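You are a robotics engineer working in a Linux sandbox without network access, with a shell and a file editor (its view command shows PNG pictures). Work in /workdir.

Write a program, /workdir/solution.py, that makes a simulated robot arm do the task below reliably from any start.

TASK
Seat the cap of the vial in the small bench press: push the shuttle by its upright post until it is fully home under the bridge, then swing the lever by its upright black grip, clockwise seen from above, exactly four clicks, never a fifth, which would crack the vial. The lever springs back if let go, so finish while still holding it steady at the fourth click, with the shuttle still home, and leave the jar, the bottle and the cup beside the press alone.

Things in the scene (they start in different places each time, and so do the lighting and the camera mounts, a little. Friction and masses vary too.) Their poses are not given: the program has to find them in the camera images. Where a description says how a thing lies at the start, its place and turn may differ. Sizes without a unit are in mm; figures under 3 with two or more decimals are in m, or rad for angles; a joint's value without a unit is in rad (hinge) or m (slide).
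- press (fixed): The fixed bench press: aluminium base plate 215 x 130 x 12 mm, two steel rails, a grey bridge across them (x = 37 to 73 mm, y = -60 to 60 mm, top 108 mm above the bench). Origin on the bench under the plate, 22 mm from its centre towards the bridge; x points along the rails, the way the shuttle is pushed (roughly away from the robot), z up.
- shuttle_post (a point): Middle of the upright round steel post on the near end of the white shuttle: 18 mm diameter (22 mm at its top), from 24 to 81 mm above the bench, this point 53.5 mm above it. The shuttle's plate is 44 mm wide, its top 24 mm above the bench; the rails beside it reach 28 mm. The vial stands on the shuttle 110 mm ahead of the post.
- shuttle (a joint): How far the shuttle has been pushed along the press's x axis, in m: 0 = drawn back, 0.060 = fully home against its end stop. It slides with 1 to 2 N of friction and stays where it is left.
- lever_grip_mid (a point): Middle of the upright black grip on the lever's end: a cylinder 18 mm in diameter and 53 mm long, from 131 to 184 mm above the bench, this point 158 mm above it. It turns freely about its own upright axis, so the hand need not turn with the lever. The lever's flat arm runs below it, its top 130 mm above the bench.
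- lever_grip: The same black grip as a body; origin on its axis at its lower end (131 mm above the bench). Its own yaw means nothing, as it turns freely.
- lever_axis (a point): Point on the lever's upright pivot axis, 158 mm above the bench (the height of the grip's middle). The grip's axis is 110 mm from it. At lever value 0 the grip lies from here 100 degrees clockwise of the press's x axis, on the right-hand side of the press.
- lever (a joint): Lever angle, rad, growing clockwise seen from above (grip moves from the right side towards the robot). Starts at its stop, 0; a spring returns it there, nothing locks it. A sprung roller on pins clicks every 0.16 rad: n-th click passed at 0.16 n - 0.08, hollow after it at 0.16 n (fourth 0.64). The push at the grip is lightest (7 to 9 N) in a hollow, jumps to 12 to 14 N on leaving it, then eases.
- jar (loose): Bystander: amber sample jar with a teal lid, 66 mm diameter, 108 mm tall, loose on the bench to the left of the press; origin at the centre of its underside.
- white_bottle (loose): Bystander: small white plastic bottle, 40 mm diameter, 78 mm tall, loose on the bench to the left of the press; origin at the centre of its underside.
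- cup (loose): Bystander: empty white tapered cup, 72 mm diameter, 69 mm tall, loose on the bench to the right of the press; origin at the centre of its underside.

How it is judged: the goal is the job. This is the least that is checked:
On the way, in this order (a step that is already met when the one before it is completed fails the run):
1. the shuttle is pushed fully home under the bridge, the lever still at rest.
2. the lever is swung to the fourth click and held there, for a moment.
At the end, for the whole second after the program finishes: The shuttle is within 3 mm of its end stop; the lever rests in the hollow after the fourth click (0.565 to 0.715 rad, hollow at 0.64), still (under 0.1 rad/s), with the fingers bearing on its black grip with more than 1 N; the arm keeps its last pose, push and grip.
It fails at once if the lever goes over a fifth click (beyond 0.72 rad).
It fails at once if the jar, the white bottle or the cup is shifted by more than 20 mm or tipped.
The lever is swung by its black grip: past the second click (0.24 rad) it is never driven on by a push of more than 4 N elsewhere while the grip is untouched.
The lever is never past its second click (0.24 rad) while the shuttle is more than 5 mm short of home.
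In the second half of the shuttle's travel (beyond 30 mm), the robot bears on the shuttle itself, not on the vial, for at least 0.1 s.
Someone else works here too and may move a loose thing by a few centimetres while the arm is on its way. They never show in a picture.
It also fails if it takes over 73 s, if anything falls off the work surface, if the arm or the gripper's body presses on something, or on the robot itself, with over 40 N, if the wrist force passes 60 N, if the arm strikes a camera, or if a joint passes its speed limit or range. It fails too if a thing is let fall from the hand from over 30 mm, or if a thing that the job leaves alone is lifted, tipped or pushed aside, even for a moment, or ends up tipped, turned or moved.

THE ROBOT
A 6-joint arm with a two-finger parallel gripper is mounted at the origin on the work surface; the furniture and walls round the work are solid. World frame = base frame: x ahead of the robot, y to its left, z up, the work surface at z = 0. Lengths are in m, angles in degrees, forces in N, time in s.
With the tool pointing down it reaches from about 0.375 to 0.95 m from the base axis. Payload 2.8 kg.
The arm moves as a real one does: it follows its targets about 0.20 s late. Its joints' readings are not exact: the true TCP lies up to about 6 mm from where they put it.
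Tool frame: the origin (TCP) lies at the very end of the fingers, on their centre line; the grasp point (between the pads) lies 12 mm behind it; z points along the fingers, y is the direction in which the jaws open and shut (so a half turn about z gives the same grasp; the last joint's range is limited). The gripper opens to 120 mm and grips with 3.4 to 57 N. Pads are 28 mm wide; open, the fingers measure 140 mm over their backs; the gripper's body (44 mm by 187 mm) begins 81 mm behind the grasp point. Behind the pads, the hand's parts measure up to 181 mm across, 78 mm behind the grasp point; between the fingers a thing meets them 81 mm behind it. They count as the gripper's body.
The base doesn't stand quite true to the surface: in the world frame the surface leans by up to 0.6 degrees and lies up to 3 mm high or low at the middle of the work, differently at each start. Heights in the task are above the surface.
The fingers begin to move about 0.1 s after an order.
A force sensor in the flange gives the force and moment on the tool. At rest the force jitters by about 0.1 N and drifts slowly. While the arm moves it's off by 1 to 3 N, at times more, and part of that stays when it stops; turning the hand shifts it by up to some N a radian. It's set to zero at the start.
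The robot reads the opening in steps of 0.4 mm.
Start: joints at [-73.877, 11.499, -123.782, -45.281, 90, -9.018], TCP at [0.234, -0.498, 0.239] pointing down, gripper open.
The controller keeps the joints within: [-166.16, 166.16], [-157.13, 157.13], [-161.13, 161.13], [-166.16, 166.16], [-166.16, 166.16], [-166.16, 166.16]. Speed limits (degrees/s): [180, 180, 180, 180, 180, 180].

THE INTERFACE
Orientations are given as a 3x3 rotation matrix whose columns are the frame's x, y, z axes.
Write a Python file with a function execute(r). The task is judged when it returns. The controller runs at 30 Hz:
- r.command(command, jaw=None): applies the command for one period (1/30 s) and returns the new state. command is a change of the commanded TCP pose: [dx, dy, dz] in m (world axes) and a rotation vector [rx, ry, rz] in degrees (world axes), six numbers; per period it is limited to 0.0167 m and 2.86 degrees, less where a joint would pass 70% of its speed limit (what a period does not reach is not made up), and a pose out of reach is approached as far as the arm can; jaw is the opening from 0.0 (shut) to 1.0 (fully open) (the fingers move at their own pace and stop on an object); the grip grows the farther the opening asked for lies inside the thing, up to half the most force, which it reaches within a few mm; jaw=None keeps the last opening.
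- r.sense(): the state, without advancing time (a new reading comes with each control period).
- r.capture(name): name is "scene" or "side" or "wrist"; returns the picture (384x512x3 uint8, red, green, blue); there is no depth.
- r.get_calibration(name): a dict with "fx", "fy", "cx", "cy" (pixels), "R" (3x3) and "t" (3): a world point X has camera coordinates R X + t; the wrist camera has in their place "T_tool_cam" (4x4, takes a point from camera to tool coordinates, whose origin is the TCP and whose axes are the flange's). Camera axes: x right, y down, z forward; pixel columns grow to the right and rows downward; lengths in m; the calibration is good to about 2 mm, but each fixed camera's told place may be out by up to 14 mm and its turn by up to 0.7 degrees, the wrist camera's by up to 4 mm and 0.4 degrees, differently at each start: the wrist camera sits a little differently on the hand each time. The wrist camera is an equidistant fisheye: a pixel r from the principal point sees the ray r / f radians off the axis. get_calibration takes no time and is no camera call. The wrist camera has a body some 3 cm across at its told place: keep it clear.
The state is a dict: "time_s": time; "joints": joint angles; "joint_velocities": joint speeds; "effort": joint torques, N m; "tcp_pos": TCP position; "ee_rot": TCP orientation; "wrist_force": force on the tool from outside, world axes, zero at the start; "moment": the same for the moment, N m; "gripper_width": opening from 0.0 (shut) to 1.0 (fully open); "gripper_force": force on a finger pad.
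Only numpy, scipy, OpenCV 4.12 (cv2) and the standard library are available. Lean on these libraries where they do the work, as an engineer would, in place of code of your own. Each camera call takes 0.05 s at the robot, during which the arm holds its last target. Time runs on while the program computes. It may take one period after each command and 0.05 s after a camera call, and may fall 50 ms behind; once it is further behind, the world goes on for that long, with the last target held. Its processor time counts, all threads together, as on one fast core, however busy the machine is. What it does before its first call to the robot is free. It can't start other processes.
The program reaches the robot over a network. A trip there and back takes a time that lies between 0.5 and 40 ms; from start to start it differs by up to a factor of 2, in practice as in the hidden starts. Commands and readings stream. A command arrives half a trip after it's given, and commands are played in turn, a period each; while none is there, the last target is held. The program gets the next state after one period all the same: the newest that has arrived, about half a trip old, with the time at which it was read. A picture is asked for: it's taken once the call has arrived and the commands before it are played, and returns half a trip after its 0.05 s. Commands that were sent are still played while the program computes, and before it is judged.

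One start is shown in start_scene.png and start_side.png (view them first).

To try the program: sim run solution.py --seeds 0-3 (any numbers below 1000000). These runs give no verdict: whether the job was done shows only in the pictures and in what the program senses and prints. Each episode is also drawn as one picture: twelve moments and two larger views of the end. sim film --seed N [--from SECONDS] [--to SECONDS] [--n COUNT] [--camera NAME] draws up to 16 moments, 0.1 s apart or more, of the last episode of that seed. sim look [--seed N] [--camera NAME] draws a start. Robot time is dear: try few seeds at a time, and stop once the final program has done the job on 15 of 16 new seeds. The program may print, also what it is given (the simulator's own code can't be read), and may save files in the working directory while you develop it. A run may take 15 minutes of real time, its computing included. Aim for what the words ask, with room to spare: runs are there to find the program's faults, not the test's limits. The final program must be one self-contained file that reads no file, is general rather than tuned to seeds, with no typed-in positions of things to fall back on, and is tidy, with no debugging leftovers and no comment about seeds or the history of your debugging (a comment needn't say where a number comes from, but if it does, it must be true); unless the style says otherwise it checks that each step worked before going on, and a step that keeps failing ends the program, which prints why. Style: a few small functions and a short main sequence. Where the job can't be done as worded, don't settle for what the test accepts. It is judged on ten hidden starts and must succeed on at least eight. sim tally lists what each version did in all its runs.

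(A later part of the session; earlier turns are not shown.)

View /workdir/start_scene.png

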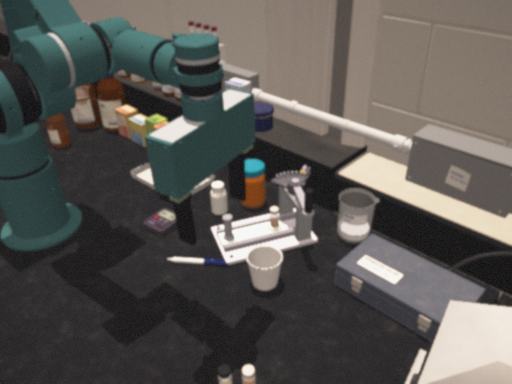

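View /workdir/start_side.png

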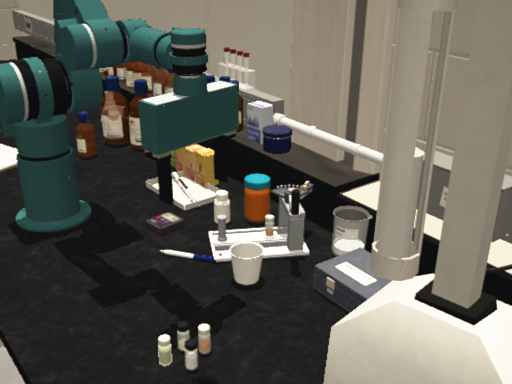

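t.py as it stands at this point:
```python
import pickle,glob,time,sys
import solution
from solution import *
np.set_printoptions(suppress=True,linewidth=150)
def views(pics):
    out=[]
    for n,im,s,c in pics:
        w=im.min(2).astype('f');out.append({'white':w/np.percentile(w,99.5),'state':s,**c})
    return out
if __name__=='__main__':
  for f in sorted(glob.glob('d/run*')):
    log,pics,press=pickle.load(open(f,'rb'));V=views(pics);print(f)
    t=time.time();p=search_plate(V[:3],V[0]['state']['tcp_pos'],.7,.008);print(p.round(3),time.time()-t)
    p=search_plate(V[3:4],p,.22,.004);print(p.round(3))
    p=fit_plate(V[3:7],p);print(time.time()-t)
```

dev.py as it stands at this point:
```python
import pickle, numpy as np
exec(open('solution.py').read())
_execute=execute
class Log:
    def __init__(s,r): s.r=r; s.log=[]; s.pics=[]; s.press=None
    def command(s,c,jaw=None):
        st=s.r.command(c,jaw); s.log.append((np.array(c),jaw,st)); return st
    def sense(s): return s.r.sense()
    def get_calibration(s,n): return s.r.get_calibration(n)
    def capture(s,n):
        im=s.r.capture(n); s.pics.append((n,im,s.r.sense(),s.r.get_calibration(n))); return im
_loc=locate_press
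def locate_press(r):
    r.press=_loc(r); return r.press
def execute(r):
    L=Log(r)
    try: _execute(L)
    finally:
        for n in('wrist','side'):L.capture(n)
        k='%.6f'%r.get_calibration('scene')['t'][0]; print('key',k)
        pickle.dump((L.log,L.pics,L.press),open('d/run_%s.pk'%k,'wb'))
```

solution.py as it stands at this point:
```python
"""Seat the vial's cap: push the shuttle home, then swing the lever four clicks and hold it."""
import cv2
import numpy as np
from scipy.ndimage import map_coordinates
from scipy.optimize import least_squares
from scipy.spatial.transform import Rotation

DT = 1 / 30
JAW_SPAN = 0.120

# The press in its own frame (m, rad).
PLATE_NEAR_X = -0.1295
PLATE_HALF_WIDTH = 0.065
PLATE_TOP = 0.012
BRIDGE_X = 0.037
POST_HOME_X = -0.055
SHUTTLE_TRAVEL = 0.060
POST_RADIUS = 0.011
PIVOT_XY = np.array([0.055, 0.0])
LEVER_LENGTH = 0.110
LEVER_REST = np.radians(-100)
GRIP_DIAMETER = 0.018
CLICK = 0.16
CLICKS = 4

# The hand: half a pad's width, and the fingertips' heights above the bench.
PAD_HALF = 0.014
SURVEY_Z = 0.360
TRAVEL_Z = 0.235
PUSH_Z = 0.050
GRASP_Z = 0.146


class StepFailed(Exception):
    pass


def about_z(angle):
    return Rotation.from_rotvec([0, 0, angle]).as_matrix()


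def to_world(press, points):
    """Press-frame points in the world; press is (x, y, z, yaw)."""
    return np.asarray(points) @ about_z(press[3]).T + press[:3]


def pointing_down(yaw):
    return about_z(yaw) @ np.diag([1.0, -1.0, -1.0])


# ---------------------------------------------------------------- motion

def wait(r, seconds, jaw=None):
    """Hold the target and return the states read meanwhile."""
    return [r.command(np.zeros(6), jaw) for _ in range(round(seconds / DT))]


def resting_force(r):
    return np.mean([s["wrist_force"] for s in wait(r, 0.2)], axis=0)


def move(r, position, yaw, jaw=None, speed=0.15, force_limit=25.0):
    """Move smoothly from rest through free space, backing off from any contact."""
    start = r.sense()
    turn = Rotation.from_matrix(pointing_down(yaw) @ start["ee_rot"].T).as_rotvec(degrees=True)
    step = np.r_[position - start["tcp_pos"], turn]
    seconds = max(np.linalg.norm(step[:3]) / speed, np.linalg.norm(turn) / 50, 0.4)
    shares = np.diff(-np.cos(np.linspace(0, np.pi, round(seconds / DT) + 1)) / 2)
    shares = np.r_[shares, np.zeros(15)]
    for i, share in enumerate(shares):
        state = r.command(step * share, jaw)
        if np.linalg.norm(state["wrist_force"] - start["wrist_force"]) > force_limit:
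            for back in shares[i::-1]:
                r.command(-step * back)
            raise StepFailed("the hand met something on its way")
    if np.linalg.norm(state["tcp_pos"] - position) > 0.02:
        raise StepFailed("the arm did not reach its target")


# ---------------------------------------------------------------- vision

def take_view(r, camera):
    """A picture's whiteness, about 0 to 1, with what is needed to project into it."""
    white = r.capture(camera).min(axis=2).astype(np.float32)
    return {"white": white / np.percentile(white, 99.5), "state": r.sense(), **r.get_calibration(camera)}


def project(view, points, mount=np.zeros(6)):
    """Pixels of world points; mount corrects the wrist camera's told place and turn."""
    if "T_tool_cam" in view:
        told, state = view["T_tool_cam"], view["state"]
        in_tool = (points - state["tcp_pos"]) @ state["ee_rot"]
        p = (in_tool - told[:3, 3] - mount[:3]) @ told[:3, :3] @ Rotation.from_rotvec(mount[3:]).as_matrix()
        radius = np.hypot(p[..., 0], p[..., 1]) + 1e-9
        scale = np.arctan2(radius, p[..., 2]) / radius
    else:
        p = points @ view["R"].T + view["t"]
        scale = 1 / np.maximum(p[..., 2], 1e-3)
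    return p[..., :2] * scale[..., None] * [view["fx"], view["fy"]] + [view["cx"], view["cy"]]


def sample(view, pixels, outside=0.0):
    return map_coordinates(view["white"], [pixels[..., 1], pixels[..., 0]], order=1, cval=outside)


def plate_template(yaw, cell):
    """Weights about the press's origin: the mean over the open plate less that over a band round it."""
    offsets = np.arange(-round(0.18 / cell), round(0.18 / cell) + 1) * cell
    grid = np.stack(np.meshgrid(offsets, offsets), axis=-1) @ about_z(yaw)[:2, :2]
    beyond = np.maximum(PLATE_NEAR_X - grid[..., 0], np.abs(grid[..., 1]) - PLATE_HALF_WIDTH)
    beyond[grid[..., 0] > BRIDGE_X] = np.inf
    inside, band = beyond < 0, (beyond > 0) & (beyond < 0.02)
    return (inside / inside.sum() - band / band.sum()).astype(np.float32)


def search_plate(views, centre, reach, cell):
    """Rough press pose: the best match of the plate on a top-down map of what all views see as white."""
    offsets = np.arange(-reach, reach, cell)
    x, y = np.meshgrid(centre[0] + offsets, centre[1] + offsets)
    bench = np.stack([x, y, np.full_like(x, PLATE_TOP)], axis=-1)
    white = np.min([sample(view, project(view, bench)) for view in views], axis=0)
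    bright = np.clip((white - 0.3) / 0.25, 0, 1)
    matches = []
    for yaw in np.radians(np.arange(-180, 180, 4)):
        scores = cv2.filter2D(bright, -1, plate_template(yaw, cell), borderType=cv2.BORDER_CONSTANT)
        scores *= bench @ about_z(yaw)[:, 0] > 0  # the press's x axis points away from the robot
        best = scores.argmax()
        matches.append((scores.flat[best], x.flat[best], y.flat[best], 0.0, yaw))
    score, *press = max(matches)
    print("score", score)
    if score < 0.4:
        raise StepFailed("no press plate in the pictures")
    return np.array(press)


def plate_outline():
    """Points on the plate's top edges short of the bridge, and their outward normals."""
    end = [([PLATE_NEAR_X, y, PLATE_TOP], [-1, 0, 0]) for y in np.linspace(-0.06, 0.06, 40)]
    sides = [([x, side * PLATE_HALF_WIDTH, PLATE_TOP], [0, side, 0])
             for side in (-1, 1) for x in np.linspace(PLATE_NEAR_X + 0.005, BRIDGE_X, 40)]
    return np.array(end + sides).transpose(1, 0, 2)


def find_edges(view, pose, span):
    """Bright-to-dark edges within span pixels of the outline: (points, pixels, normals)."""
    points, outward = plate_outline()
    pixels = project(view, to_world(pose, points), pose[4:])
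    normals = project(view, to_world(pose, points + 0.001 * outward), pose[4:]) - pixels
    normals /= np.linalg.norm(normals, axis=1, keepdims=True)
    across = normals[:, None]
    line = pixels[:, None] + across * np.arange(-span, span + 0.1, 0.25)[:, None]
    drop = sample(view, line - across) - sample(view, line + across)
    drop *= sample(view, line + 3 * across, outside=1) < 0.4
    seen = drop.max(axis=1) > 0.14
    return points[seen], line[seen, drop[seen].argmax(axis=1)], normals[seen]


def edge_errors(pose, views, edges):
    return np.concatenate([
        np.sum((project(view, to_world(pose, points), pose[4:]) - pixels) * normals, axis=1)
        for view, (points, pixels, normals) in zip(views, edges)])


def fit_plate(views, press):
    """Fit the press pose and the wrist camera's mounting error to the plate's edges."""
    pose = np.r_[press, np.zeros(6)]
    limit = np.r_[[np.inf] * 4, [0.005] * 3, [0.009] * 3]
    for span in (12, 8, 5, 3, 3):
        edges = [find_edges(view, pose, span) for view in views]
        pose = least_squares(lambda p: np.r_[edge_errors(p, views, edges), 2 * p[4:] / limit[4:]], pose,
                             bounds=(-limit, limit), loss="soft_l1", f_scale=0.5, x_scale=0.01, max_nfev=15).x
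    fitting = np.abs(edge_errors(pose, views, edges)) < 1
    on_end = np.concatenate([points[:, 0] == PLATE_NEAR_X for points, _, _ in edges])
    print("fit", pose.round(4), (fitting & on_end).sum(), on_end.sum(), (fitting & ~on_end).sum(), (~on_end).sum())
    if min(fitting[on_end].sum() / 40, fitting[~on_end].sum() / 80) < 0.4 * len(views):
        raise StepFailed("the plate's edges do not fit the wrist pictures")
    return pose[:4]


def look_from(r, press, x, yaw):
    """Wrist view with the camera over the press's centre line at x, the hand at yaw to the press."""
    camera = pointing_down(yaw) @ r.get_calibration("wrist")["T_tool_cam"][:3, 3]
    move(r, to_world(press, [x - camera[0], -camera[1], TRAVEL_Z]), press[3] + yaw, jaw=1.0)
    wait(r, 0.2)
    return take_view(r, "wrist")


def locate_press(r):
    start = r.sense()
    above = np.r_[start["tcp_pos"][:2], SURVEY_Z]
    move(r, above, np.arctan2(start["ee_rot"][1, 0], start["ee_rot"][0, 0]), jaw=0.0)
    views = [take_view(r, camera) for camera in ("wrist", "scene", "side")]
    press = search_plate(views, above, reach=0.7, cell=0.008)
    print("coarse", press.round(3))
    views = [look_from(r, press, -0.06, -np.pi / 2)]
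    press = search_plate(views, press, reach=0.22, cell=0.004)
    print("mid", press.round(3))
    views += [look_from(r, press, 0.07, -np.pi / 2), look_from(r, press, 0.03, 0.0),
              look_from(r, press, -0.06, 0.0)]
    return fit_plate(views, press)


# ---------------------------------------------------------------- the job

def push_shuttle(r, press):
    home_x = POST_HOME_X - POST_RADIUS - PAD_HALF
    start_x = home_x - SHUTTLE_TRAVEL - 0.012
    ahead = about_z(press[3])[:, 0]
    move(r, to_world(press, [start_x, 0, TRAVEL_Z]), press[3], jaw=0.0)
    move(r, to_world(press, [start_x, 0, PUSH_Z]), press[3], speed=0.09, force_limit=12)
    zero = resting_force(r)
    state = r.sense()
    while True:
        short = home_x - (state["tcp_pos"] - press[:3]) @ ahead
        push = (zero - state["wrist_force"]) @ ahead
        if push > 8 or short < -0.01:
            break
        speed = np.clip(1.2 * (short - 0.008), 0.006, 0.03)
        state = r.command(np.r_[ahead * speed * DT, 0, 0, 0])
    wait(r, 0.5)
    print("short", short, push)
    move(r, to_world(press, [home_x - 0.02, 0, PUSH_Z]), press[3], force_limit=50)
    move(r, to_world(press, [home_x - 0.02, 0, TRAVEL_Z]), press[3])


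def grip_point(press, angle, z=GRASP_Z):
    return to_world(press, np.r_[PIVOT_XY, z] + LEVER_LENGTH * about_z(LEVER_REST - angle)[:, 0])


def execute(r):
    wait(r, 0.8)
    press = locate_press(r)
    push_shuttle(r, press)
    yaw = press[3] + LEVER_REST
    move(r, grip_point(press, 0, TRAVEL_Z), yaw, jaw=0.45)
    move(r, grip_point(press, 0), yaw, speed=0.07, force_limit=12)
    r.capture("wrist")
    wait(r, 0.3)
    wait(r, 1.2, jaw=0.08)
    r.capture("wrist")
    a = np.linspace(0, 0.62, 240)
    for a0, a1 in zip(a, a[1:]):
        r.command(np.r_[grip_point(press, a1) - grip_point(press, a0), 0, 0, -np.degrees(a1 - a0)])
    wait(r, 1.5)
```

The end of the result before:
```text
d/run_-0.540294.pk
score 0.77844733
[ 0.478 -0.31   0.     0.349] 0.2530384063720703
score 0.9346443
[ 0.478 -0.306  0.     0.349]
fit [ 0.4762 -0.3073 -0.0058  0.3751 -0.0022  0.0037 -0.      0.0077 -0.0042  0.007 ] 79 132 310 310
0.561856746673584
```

```bash
cd /workdir; python3 - <<'E'
s=open('solution.py').read()
s=s.replace('''    """Points on the plate's top edges short of the bridge, and their outward normals."""
    end = [([PLATE_NEAR_X, y, PLATE_TOP], [-1, 0, 0]) for y in np.linspace(-0.06, 0.06, 40)]
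''','''    """Points on the plate's top edges, clear of the bridge and the rails, and their outward normals."""
    end = [([PLATE_NEAR_X, side * y, PLATE_TOP], [-1, 0, 0])
           for side in (-1, 1) for y in np.linspace(0.038, 0.061, 20)]
''')
open('solution.py','w').write(s)
E
python3 t.py; sim run dev.py --seeds 1; python3 pl.py
```

View /workdir/pics/p.png

View /workdir/pics/a.png

```text
d/run_-0.540294.pk
score 0.77844733
[ 0.478 -0.31   0.     0.349] 0.2645726203918457
score 0.9346443
[ 0.478 -0.306  0.     0.349]
fit [ 0.477  -0.3071 -0.0053  0.3765 -0.0025  0.005  -0.      0.009  -0.0069  0.0055] 160 160 307 308
0.6404619216918945
seed 1: ran (40.84 s, 0.38 s of it while the program computed)
  peaks (forces smoothed over 0.04 s; joint_speed as a share of its limit): {'wrist_N': 14.52, 'joint_speed': 0.51}
  printed:
    score 0.7855869
    coarse [ 0.476 -0.306  0.     0.419]
    score 0.9321681
    mid [ 0.476 -0.306  0.     0.349]
    fit [ 0.4767 -0.3073 -0.0054  0.3755 -0.0025  0.005  -0.      0.009  -0.007
      0.007 ] 160 160 302 305
    short -0.005064311794128987 8.62030756002802
    key -0.540294
seed 1 drawn, picture: /workdir/pics/film_17_1.png
1 run
```

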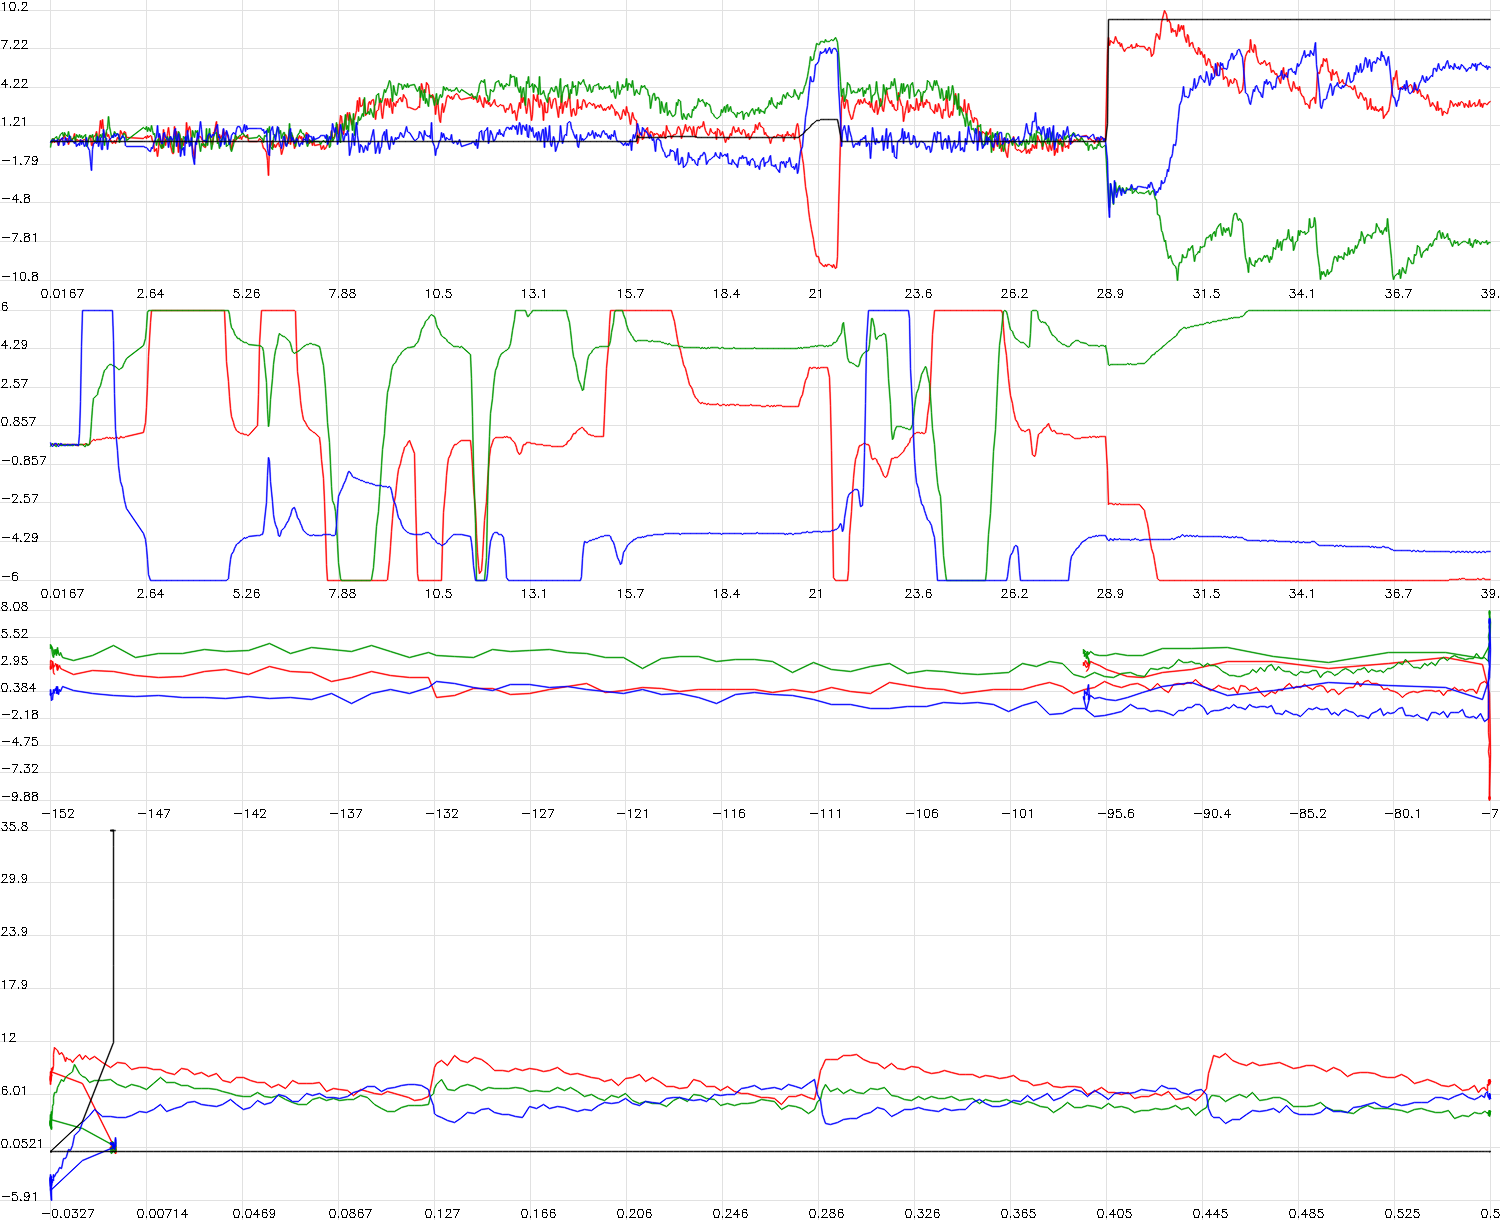

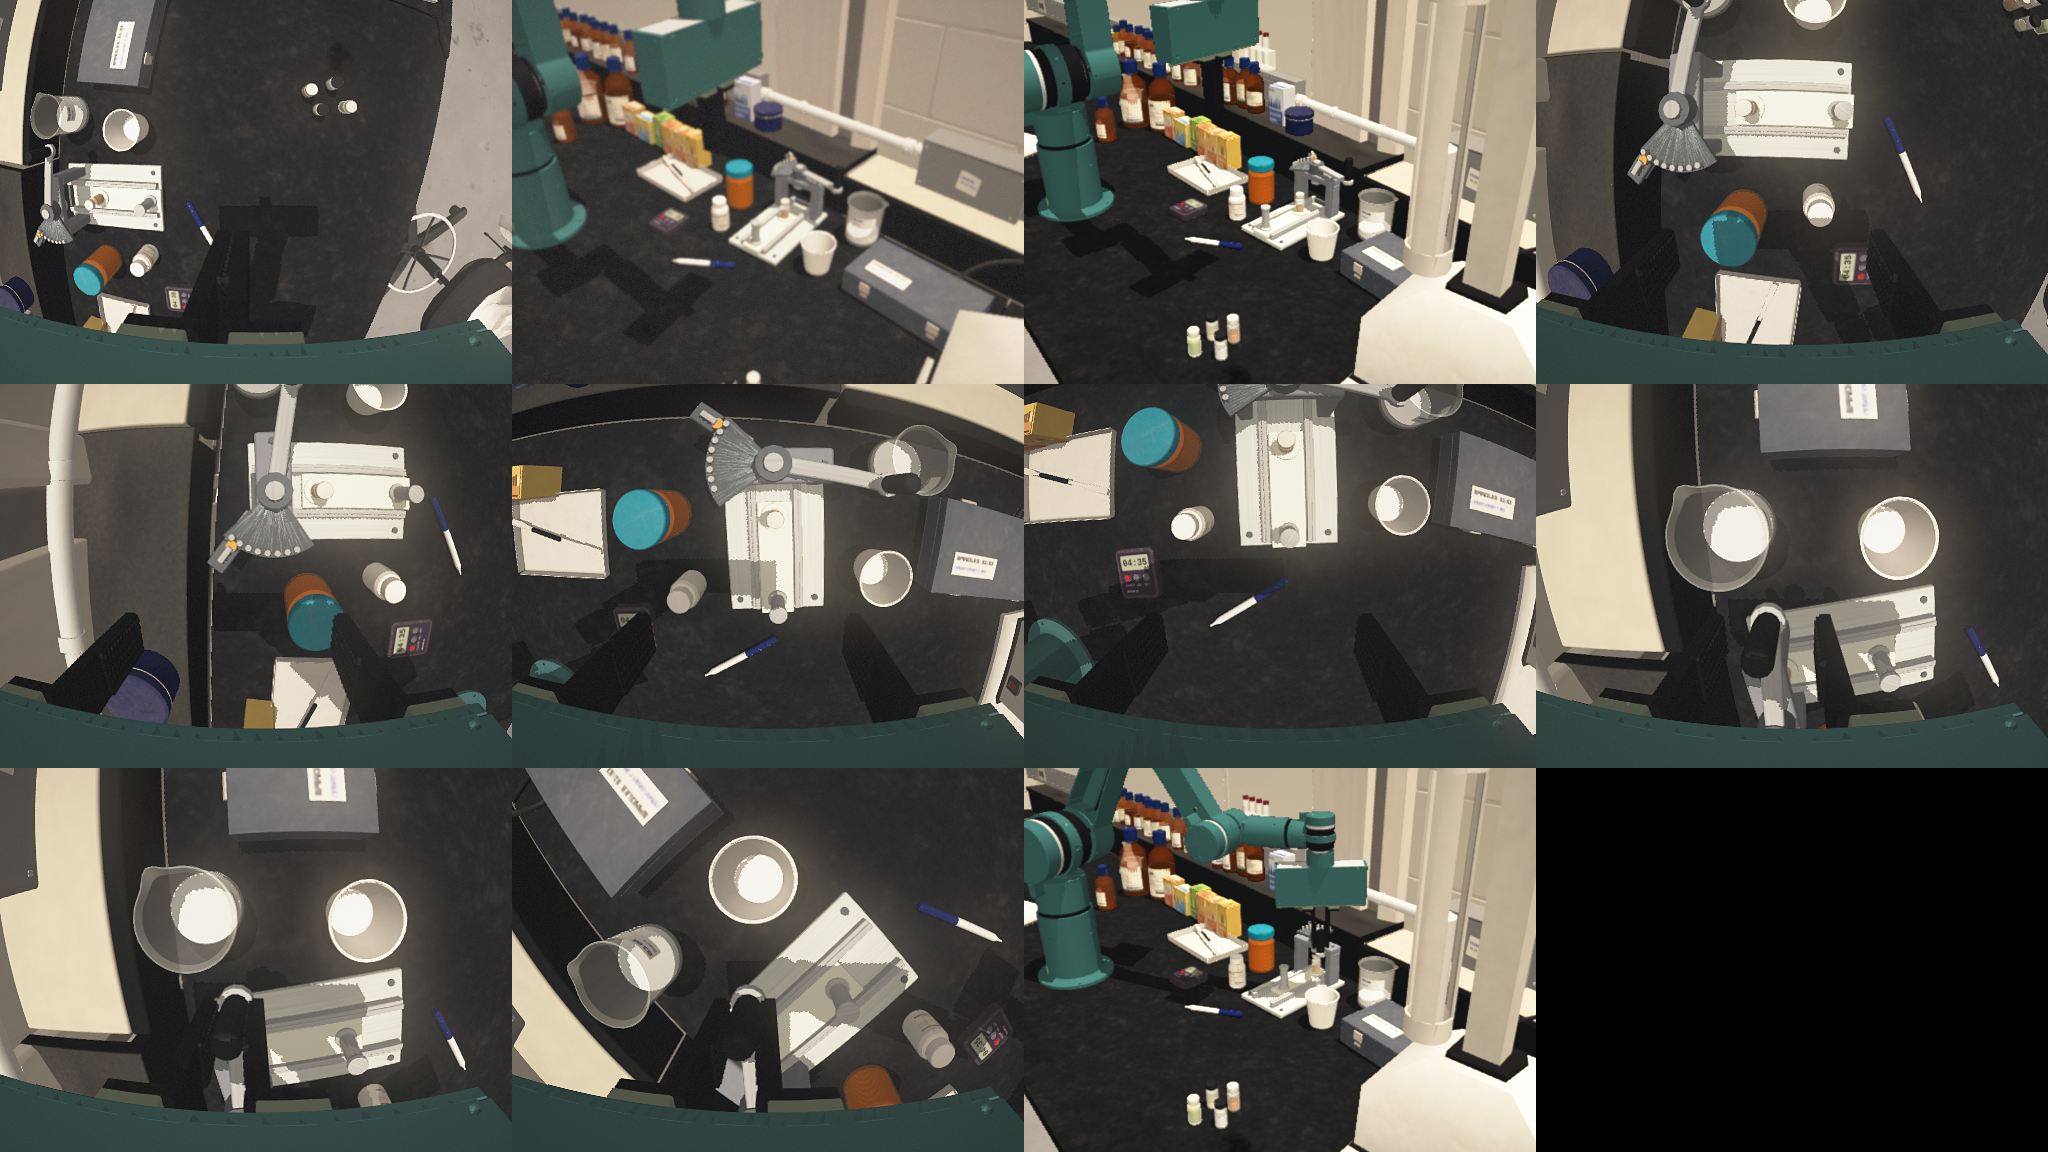

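```bash
cd /workdir; cat > solution.py <<'E'
"""Seat the vial's cap: push the shuttle home, then swing the lever four clicks and hold it.

A press pose is (x, y, z, yaw, lean about x, lean about y). Units are m, rad, N and s.
"""
import cv2
import numpy as np
from scipy.ndimage import map_coordinates
from scipy.optimize import least_squares
from scipy.signal import find_peaks
from scipy.spatial.transform import Rotation

DT = 1 / 30
JAW_SPAN = 0.120
PAD_HALF_WIDTH = 0.014

# The press, in its own frame.
PLATE_NEAR_X = -0.1295
PLATE_HALF_WIDTH = 0.065
PLATE_TOP = 0.012
BRIDGE_X = 0.037
POST_HOME_X = -0.055
POST_RADIUS = 0.009
SHUTTLE_TRAVEL = 0.060
PIVOT_XY = np.array([0.055, 0.0])
LEVER_LENGTH = 0.110
LEVER_REST = np.radians(-100)
GRIP_DIAMETER = 0.018
CLICK = 0.16
CLICKS = 4

# Heights of the fingertips above the bench.
SURVEY_Z = 0.360
TRAVEL_Z = 0.235
GRASP_Z = 0.146
PUSH_Z = 0.050


class StepFailed(Exception):
    pass


def about_z(angle):
    return Rotation.from_rotvec([0, 0, angle]).as_matrix()


def press_axes(press):
    return Rotation.from_euler("zxy", press[3:6]).as_matrix()


def to_world(press, points):
    return np.asarray(points) @ press_axes(press).T + press[:3]


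def to_press(press, points):
    return (points - press[:3]) @ press_axes(press)


def pointing_down(yaw):
    return about_z(yaw) @ np.diag([1.0, -1.0, -1.0])


# ---------------------------------------------------------------- motion

def wait(r, seconds, jaw=None):
    """Hold the target and return the states read meanwhile."""
    return [r.command(np.zeros(6), jaw) for _ in range(round(seconds / DT))]


def resting_force(r):
    return np.mean([state["wrist_force"] for state in wait(r, 0.2)], axis=0)


def move(r, position, yaw, jaw=None, speed=0.15, force_limit=20.0):
    """Move smoothly from rest, hand pointing down; go back if the hand meets something."""
    start = r.sense()
    turn = Rotation.from_matrix(pointing_down(yaw) @ start["ee_rot"].T).as_rotvec(degrees=True)
    step = np.r_[position - start["tcp_pos"], turn]
    seconds = max(np.linalg.norm(step[:3]) / speed, np.linalg.norm(turn) / 50, 0.4)
    shares = np.diff(-np.cos(np.linspace(0, np.pi, round(seconds / DT) + 1)) / 2)
    shares = np.r_[shares, np.zeros(round(0.5 / DT))]
    for i, share in enumerate(shares):
        state = r.command(step * share, jaw)
        if np.linalg.norm(state["wrist_force"] - start["wrist_force"]) > force_limit:
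            for back in shares[i::-1]:
                r.command(-step * back)
            wait(r, 0.5)
            raise StepFailed("the hand met something on its way")
    if np.linalg.norm(state["tcp_pos"] - position) > 0.02:
        raise StepFailed("the arm did not reach its target")


# ---------------------------------------------------------------- finding the press

def take_view(r, camera):
    """A picture's whiteness, about 0 to 1, with what is needed to project into it."""
    white = r.capture(camera).min(axis=2).astype(np.float32)
    return {"white": white / np.percentile(white, 99.5), "state": r.sense(), **r.get_calibration(camera)}


def project(view, points, mount=(0.0,) * 6):
    """Pixels of world points; mount corrects the wrist camera's told place and turn."""
    if "T_tool_cam" in view:
        told, state = view["T_tool_cam"], view["state"]
        in_tool = (points - state["tcp_pos"]) @ state["ee_rot"]
        p = (in_tool - told[:3, 3] - mount[:3]) @ told[:3, :3] @ Rotation.from_rotvec(mount[3:]).as_matrix()
        radius = np.hypot(p[..., 0], p[..., 1]) + 1e-9
        scale = np.arctan2(radius, p[..., 2]) / radius
    else:
        p = points @ view["R"].T + view["t"]
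        scale = 1 / np.maximum(p[..., 2], 1e-3)
    return p[..., :2] * scale[..., None] * [view["fx"], view["fy"]] + [view["cx"], view["cy"]]


def sample(view, pixels, outside=0.0):
    return map_coordinates(view["white"], [pixels[..., 1], pixels[..., 0]], order=1, cval=outside)


def plate_template(yaw, cell):
    """Weights about the press's origin: the mean over the open plate less that over a band round it."""
    offsets = np.arange(-round(0.18 / cell), round(0.18 / cell) + 1) * cell
    grid = np.stack(np.meshgrid(offsets, offsets), axis=-1) @ about_z(yaw)[:2, :2]
    beyond = np.maximum(PLATE_NEAR_X - grid[..., 0], np.abs(grid[..., 1]) - PLATE_HALF_WIDTH)
    beyond[grid[..., 0] > BRIDGE_X] = np.inf
    inside, band = beyond < 0, (beyond > 0) & (beyond < 0.02)
    return (inside / inside.sum() - band / band.sum()).astype(np.float32)


def search_plate(views, centre, reach, cell):
    """Rough press pose: the plate's best match on a top-down map of what all views see as white."""
    offsets = np.arange(-reach, reach, cell)
    x, y = np.meshgrid(centre[0] + offsets, centre[1] + offsets)
    bench = np.stack([x, y, np.full_like(x, PLATE_TOP)], axis=-1)
    white = np.min([sample(view, project(view, bench)) for view in views], axis=0)
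    bright = np.clip((white - 0.3) / 0.25, 0, 1)
    matches = []
    for yaw in np.radians(np.arange(-180, 180, 4)):
        scores = cv2.filter2D(bright, -1, plate_template(yaw, cell), borderType=cv2.BORDER_CONSTANT)
        scores *= bench @ about_z(yaw)[:, 0] > 0  # the press's x axis points away from the robot
        best = scores.argmax()
        matches.append((scores.flat[best], x.flat[best], y.flat[best], 0.0, yaw, 0.0, 0.0))
    score, *press = max(matches)
    if score < 0.4:
        raise StepFailed("no press plate in the pictures")
    return np.array(press)


def plate_outline():
    """Points on the plate's top edges, clear of the bridge and the rails, and their outward normals."""
    end = [([PLATE_NEAR_X, side * y, PLATE_TOP], [-1, 0, 0])
           for side in (-1, 1) for y in np.linspace(0.038, 0.061, 20)]
    sides = [([x, side * PLATE_HALF_WIDTH, PLATE_TOP], [0, side, 0])
             for side in (-1, 1) for x in np.linspace(PLATE_NEAR_X + 0.005, BRIDGE_X, 40)]
    return np.array(end + sides).transpose(1, 0, 2)


def find_edges(view, pose, span):
    """Bright-to-dark edges within span pixels of the outline: (points, pixels, normals)."""
    points, outward = plate_outline()
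    pixels = project(view, to_world(pose, points), pose[6:])
    normals = project(view, to_world(pose, points + 0.001 * outward), pose[6:]) - pixels
    normals /= np.linalg.norm(normals, axis=1, keepdims=True)
    across = normals[:, None]
    line = pixels[:, None] + across * np.arange(-span, span + 0.1, 0.25)[:, None]
    drop = sample(view, line - across) - sample(view, line + across)
    drop *= sample(view, line + 3 * across, outside=1.0) < 0.4
    seen = drop.max(axis=1) > 0.14
    return points[seen], line[seen, drop[seen].argmax(axis=1)], normals[seen]


def edge_errors(pose, views, edges):
    return np.concatenate([
        np.sum((project(view, to_world(pose, points), pose[6:]) - pixels) * normals, axis=1)
        for view, (points, pixels, normals) in zip(views, edges)])


def fit_plate(views, press):
    """Fit the press pose, followed by the wrist camera's mounting error, to the plate's edges."""
    pose = np.r_[press, np.zeros(6)]
    limit = np.r_[[np.inf] * 4, [0.025] * 2, [0.005] * 3, [0.009] * 3]
    for span in (12, 8, 5, 3, 3):
        edges = [find_edges(view, pose, span) for view in views]
        pose = least_squares(lambda p: np.r_[edge_errors(p, views, edges), 2 * p[4:] / limit[4:]], pose,
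                             bounds=(-limit, limit), loss="soft_l1", f_scale=0.5, x_scale=0.01, max_nfev=15).x
    fitting = np.abs(edge_errors(pose, views, edges)) < 1
    on_end = np.concatenate([points[:, 0] == PLATE_NEAR_X for points, _, _ in edges])
    if min(fitting[on_end].sum(), fitting[~on_end].sum() / 2) < 16 * len(views):
        raise StepFailed("the plate's edges do not fit the wrist pictures")
    return pose[:6]


def look_from(r, press, x, yaw):
    """Wrist view with the camera over the press's centre line at x, the hand at yaw to the press."""
    camera = pointing_down(yaw) @ r.get_calibration("wrist")["T_tool_cam"][:3, 3]
    move(r, to_world(press, [x - camera[0], -camera[1], TRAVEL_Z]), press[3] + yaw, jaw=1.0)
    wait(r, 0.2)
    return take_view(r, "wrist")


def locate_press(r):
    """Find the press with all three cameras, then measure it from four wrist views above it."""
    start = r.sense()
    above = np.r_[start["tcp_pos"][:2], SURVEY_Z]
    move(r, above, np.arctan2(start["ee_rot"][1, 0], start["ee_rot"][0, 0]), jaw=0.0)
    views = [take_view(r, camera) for camera in ("wrist", "scene", "side")]
    press = search_plate(views, above, reach=0.7, cell=0.008)
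    views = [look_from(r, press, -0.06, -np.pi / 2)]
    press = search_plate(views, press, reach=0.22, cell=0.004)
    views += [look_from(r, press, x, yaw) for x, yaw in ((0.07, -np.pi / 2), (0.03, 0.0), (-0.06, 0.0))]
    return fit_plate(views, press)


# ---------------------------------------------------------------- the shuttle

def push_shuttle(r, press):
    """Push the post with the shut fingers until the end stop is felt, then lift clear."""
    home_x = POST_HOME_X - POST_RADIUS - PAD_HALF_WIDTH
    start_x = home_x - SHUTTLE_TRAVEL - 0.014
    ahead = press_axes(press)[:, 0]
    move(r, to_world(press, [start_x, 0, TRAVEL_Z]), press[3], jaw=0.0)
    move(r, to_world(press, [start_x, 0, PUSH_Z]), press[3], speed=0.09, force_limit=12)
    zero = resting_force(r)
    state = r.sense()
    for _ in range(round(10 / DT)):
        short = home_x - to_press(press, state["tcp_pos"])[0]
        stopped = (zero - state["wrist_force"]) @ ahead > 8
        if stopped or short < -0.012:
            break
        speed = np.clip(1.2 * (short - 0.004), 0.006, 0.03)
        state = r.command(np.r_[ahead * speed * DT, 0, 0, 0])
    wait(r, 0.4)
    clear_x = home_x - short - 0.015
    move(r, to_world(press, [clear_x, 0, PUSH_Z]), press[3], force_limit=40)
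    move(r, to_world(press, [clear_x, 0, TRAVEL_Z]), press[3])
    if not stopped or short > 0.006:
        raise StepFailed(f"no end stop where expected; the push ended {1000 * short:.0f} mm short of it")
    print(f"Shuttle home: end stop felt {-1000 * short:+.1f} mm from where expected.")


# ---------------------------------------------------------------- the lever

def grip_point(press, angle, z=GRASP_Z):
    return to_world(press, np.r_[PIVOT_XY, z] + LEVER_LENGTH * about_z(LEVER_REST - angle)[:, 0])


def read_lever(press, state, zero):
    """The hand's angle round the pivot, and its clockwise push on the grip."""
    x, y = to_press(press, state["tcp_pos"])[:2] - PIVOT_XY
    angle = LEVER_REST - np.arctan2(y, x)
    clockwise = -press_axes(press) @ about_z(LEVER_REST - angle)[:, 1]
    return angle, (zero - state["wrist_force"]) @ clockwise


def holds_grip(state):
    return abs(state["gripper_width"] * JAW_SPAN - GRIP_DIAMETER) < 0.004 and state["gripper_force"] > 5


def swing(r, press, zero, target):
    """Carry the grip round the pivot to the target angle; return the (angle, push) readings."""
    readings = [read_lever(press, r.sense(), zero)]
    for _ in range(round(10 / DT)):
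        angle, push = readings[-1]
        if abs(target - angle) < 0.005 or (push > 25 and target > angle):
            break
        turn = np.clip(2 * (target - angle), -0.15, 0.1) * DT
        shift = grip_point(press, angle + turn) - grip_point(press, angle)
        readings.append(read_lever(press, r.command(np.r_[shift, 0, 0, -np.degrees(turn)]), zero))
    return np.array(readings)


def find_hollows(readings, rest):
    """Angles of the hollows left behind after each click, where the push jumps up."""
    angles, pushes = readings.T
    jumps = np.correlate(pushes, np.r_[[-0.2] * 5, 0, [0.2] * 5], mode="same")
    hollows = angles[find_peaks(jumps, height=1.5, distance=20)[0]]
    return hollows[hollows > rest + CLICK / 2]


def swing_clicks(r, press, zero, rest):
    """Count all clicks but the last by feel, then go one click's pitch on from the last hollow."""
    hollows = find_hollows(swing(r, press, zero, rest + (CLICKS - 0.6) * CLICK), rest)
    expected = rest + CLICK * np.arange(1, CLICKS)
    if len(hollows) != len(expected) or np.abs(hollows - expected).max() > 0.05:
        raise StepFailed(f"clicks felt at {np.round(hollows - rest, 2)} rad do not match the lever")
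    rest += np.median(hollows - expected)
    swing(r, press, zero, rest + CLICKS * CLICK - 0.005)
    held = wait(r, 1.2)[-15:]
    angles, pushes = np.array([read_lever(press, state, zero) for state in held]).T
    angle = angles.mean() - rest
    if abs(angle - CLICKS * CLICK) > 0.04 or np.ptp(angles) > 0.01 or not holds_grip(held[-1]):
        raise StepFailed(f"the lever is not held steady in the last hollow ({angle:.2f} rad)")
    print(f"Lever held at click {CLICKS}: {angle:.3f} rad, pushing {pushes.mean():.1f} N.")


def work_lever(r, press):
    """Grasp the grip and swing it; on a failure, ease the lever back and let go."""
    yaw, open_jaw = press[3] + LEVER_REST, 0.055 / JAW_SPAN
    move(r, grip_point(press, 0, TRAVEL_Z), yaw, jaw=open_jaw)
    move(r, grip_point(press, 0), yaw, speed=0.07, force_limit=12)
    zero = resting_force(r)
    state = wait(r, 0.9, jaw=(GRIP_DIAMETER - 0.008) / JAW_SPAN)[-1]
    rest, _ = read_lever(press, state, zero)
    try:
        if not holds_grip(state):
            raise StepFailed("the fingers did not close on the grip")
        swing_clicks(r, press, zero, rest)
    except StepFailed:
        swing(r, press, zero, rest + 0.01)
        wait(r, 0.8, jaw=open_jaw)
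        move(r, grip_point(press, 0, TRAVEL_Z), yaw)
        raise


# ---------------------------------------------------------------- main sequence

def attempt(step, *args):
    """Run a step, and once more if it fails."""
    try:
        return step(*args)
    except StepFailed as reason:
        print(f"Trying {step.__name__} again: {reason}.")
        return step(*args)


def execute(r):
    try:
        press = attempt(locate_press, r)
        attempt(push_shuttle, r, press)
        attempt(work_lever, r, press)
    except StepFailed as reason:
        print(f"Stopped: {reason}.")
E
cat >> dev.py <<'E'
_fh=find_hollows
def find_hollows(rd,rest):
    h=_fh(rd,rest);j=np.correlate(rd[:,1], np.r_[[-0.2] * 5, 0, [0.2] * 5], mode="same")
    pk=find_peaks(j,height=0.3,distance=10)[0]
    print('rest %.3f'%rest,(h-rest).round(3),'jumps',np.sort(j[pk][rd[pk,0]>rest+.08])[::-1].round(1)); return h
_ls=least_squares
def least_squares(*a,**k):
    global LAST
    LAST=_ls(*a,**k); return LAST
_fp=fit_plate
def fit_plate(v,p):
    q=_fp(v,p); np.set_printoptions(suppress=True,linewidth=150);print('fit',LAST.x.round(4),len(LAST.fun),np.abs(LAST.fun).mean().round(2)); return q
E
sim run dev.py --seeds 1-4
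```

```text
seed 1: ran (37.4 s, 0.36 s of it while the program computed)
  peaks (forces smoothed over 0.04 s; joint_speed as a share of its limit): {'wrist_N': 18.15, 'joint_speed': 0.51}
  printed:
    fit [ 0.4768 -0.3074 -0.0069  0.374  -0.0012  0.025  -0.001   0.0047 -0.      0.0058 -0.0063  0.0074] 471 0.27
    Shuttle home: end stop felt +1.8 mm from where expected.
    rest -0.003 [0.163 0.323 0.484] jumps [4.4 4.2 3.6]
    Lever held at click 4: 0.638 rad, pushing 5.3 N.
    key -0.540294
seed 2: ran (36.88 s, 0.38 s of it while the program computed)
  peaks (forces smoothed over 0.04 s; joint_speed as a share of its limit): {'wrist_N': 18.57, 'joint_speed': 0.48}
  printed:
    fit [ 0.4168 -0.3964 -0.0068 -0.4307  0.0107  0.0051  0.0019  0.0011 -0.      0.0022 -0.0071  0.0032] 474 0.23
    Shuttle home: end stop felt +1.5 mm from where expected.
    rest -0.010 [0.162 0.326 0.488] jumps [4.8 4.4 4.3]
    Lever held at click 4: 0.637 rad, pushing 7.2 N.
    key -0.520380
seed 3: ran (37.45 s, 0.34 s of it while the program computed)
  peaks (forces smoothed over 0.04 s; joint_speed as a share of its limit): {'wrist_N': 16.74, 'joint_speed': 0.51}
  printed:
    fit [ 0.4724 -0.293  -0.0064  0.4723 -0.0013  0.0138 -0.0012  0.0009 -0.0001  0.0025 -0.0027  0.0064] 472 0.26
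    Shuttle home: end stop felt +0.9 mm from where expected.
    rest 0.010 [0.166 0.325 0.484] jumps [4.6 4.3 4.2]
    Lever held at click 4: 0.636 rad, pushing 8.9 N.
    key -0.510847
seed 4: ran (37.38 s, 0.38 s of it while the program computed)
  peaks (forces smoothed over 0.04 s; joint_speed as a share of its limit): {'wrist_N': 17.2, 'joint_speed': 0.49}
  printed:
    fit [ 0.4669 -0.2999 -0.0072 -0.1792  0.0013  0.0215 -0.0025  0.0023 -0.      0.0048 -0.0061  0.009 ] 476 0.24
    Shuttle home: end stop felt +1.5 mm from where expected.
    rest -0.004 [0.165 0.326 0.488] jumps [4.5 4.4 4.3]
    Lever held at click 4: 0.637 rad, pushing 7.6 N.
    key -0.527355
seed 1 drawn, picture: /workdir/pics/film_21_1.png
seed 2 drawn, picture: /workdir/pics/film_21_2.png
seed 3 drawn, picture: /workdir/pics/film_21_3.png
seed 4 drawn, picture: /workdir/pics/film_21_4.png
4 run
```

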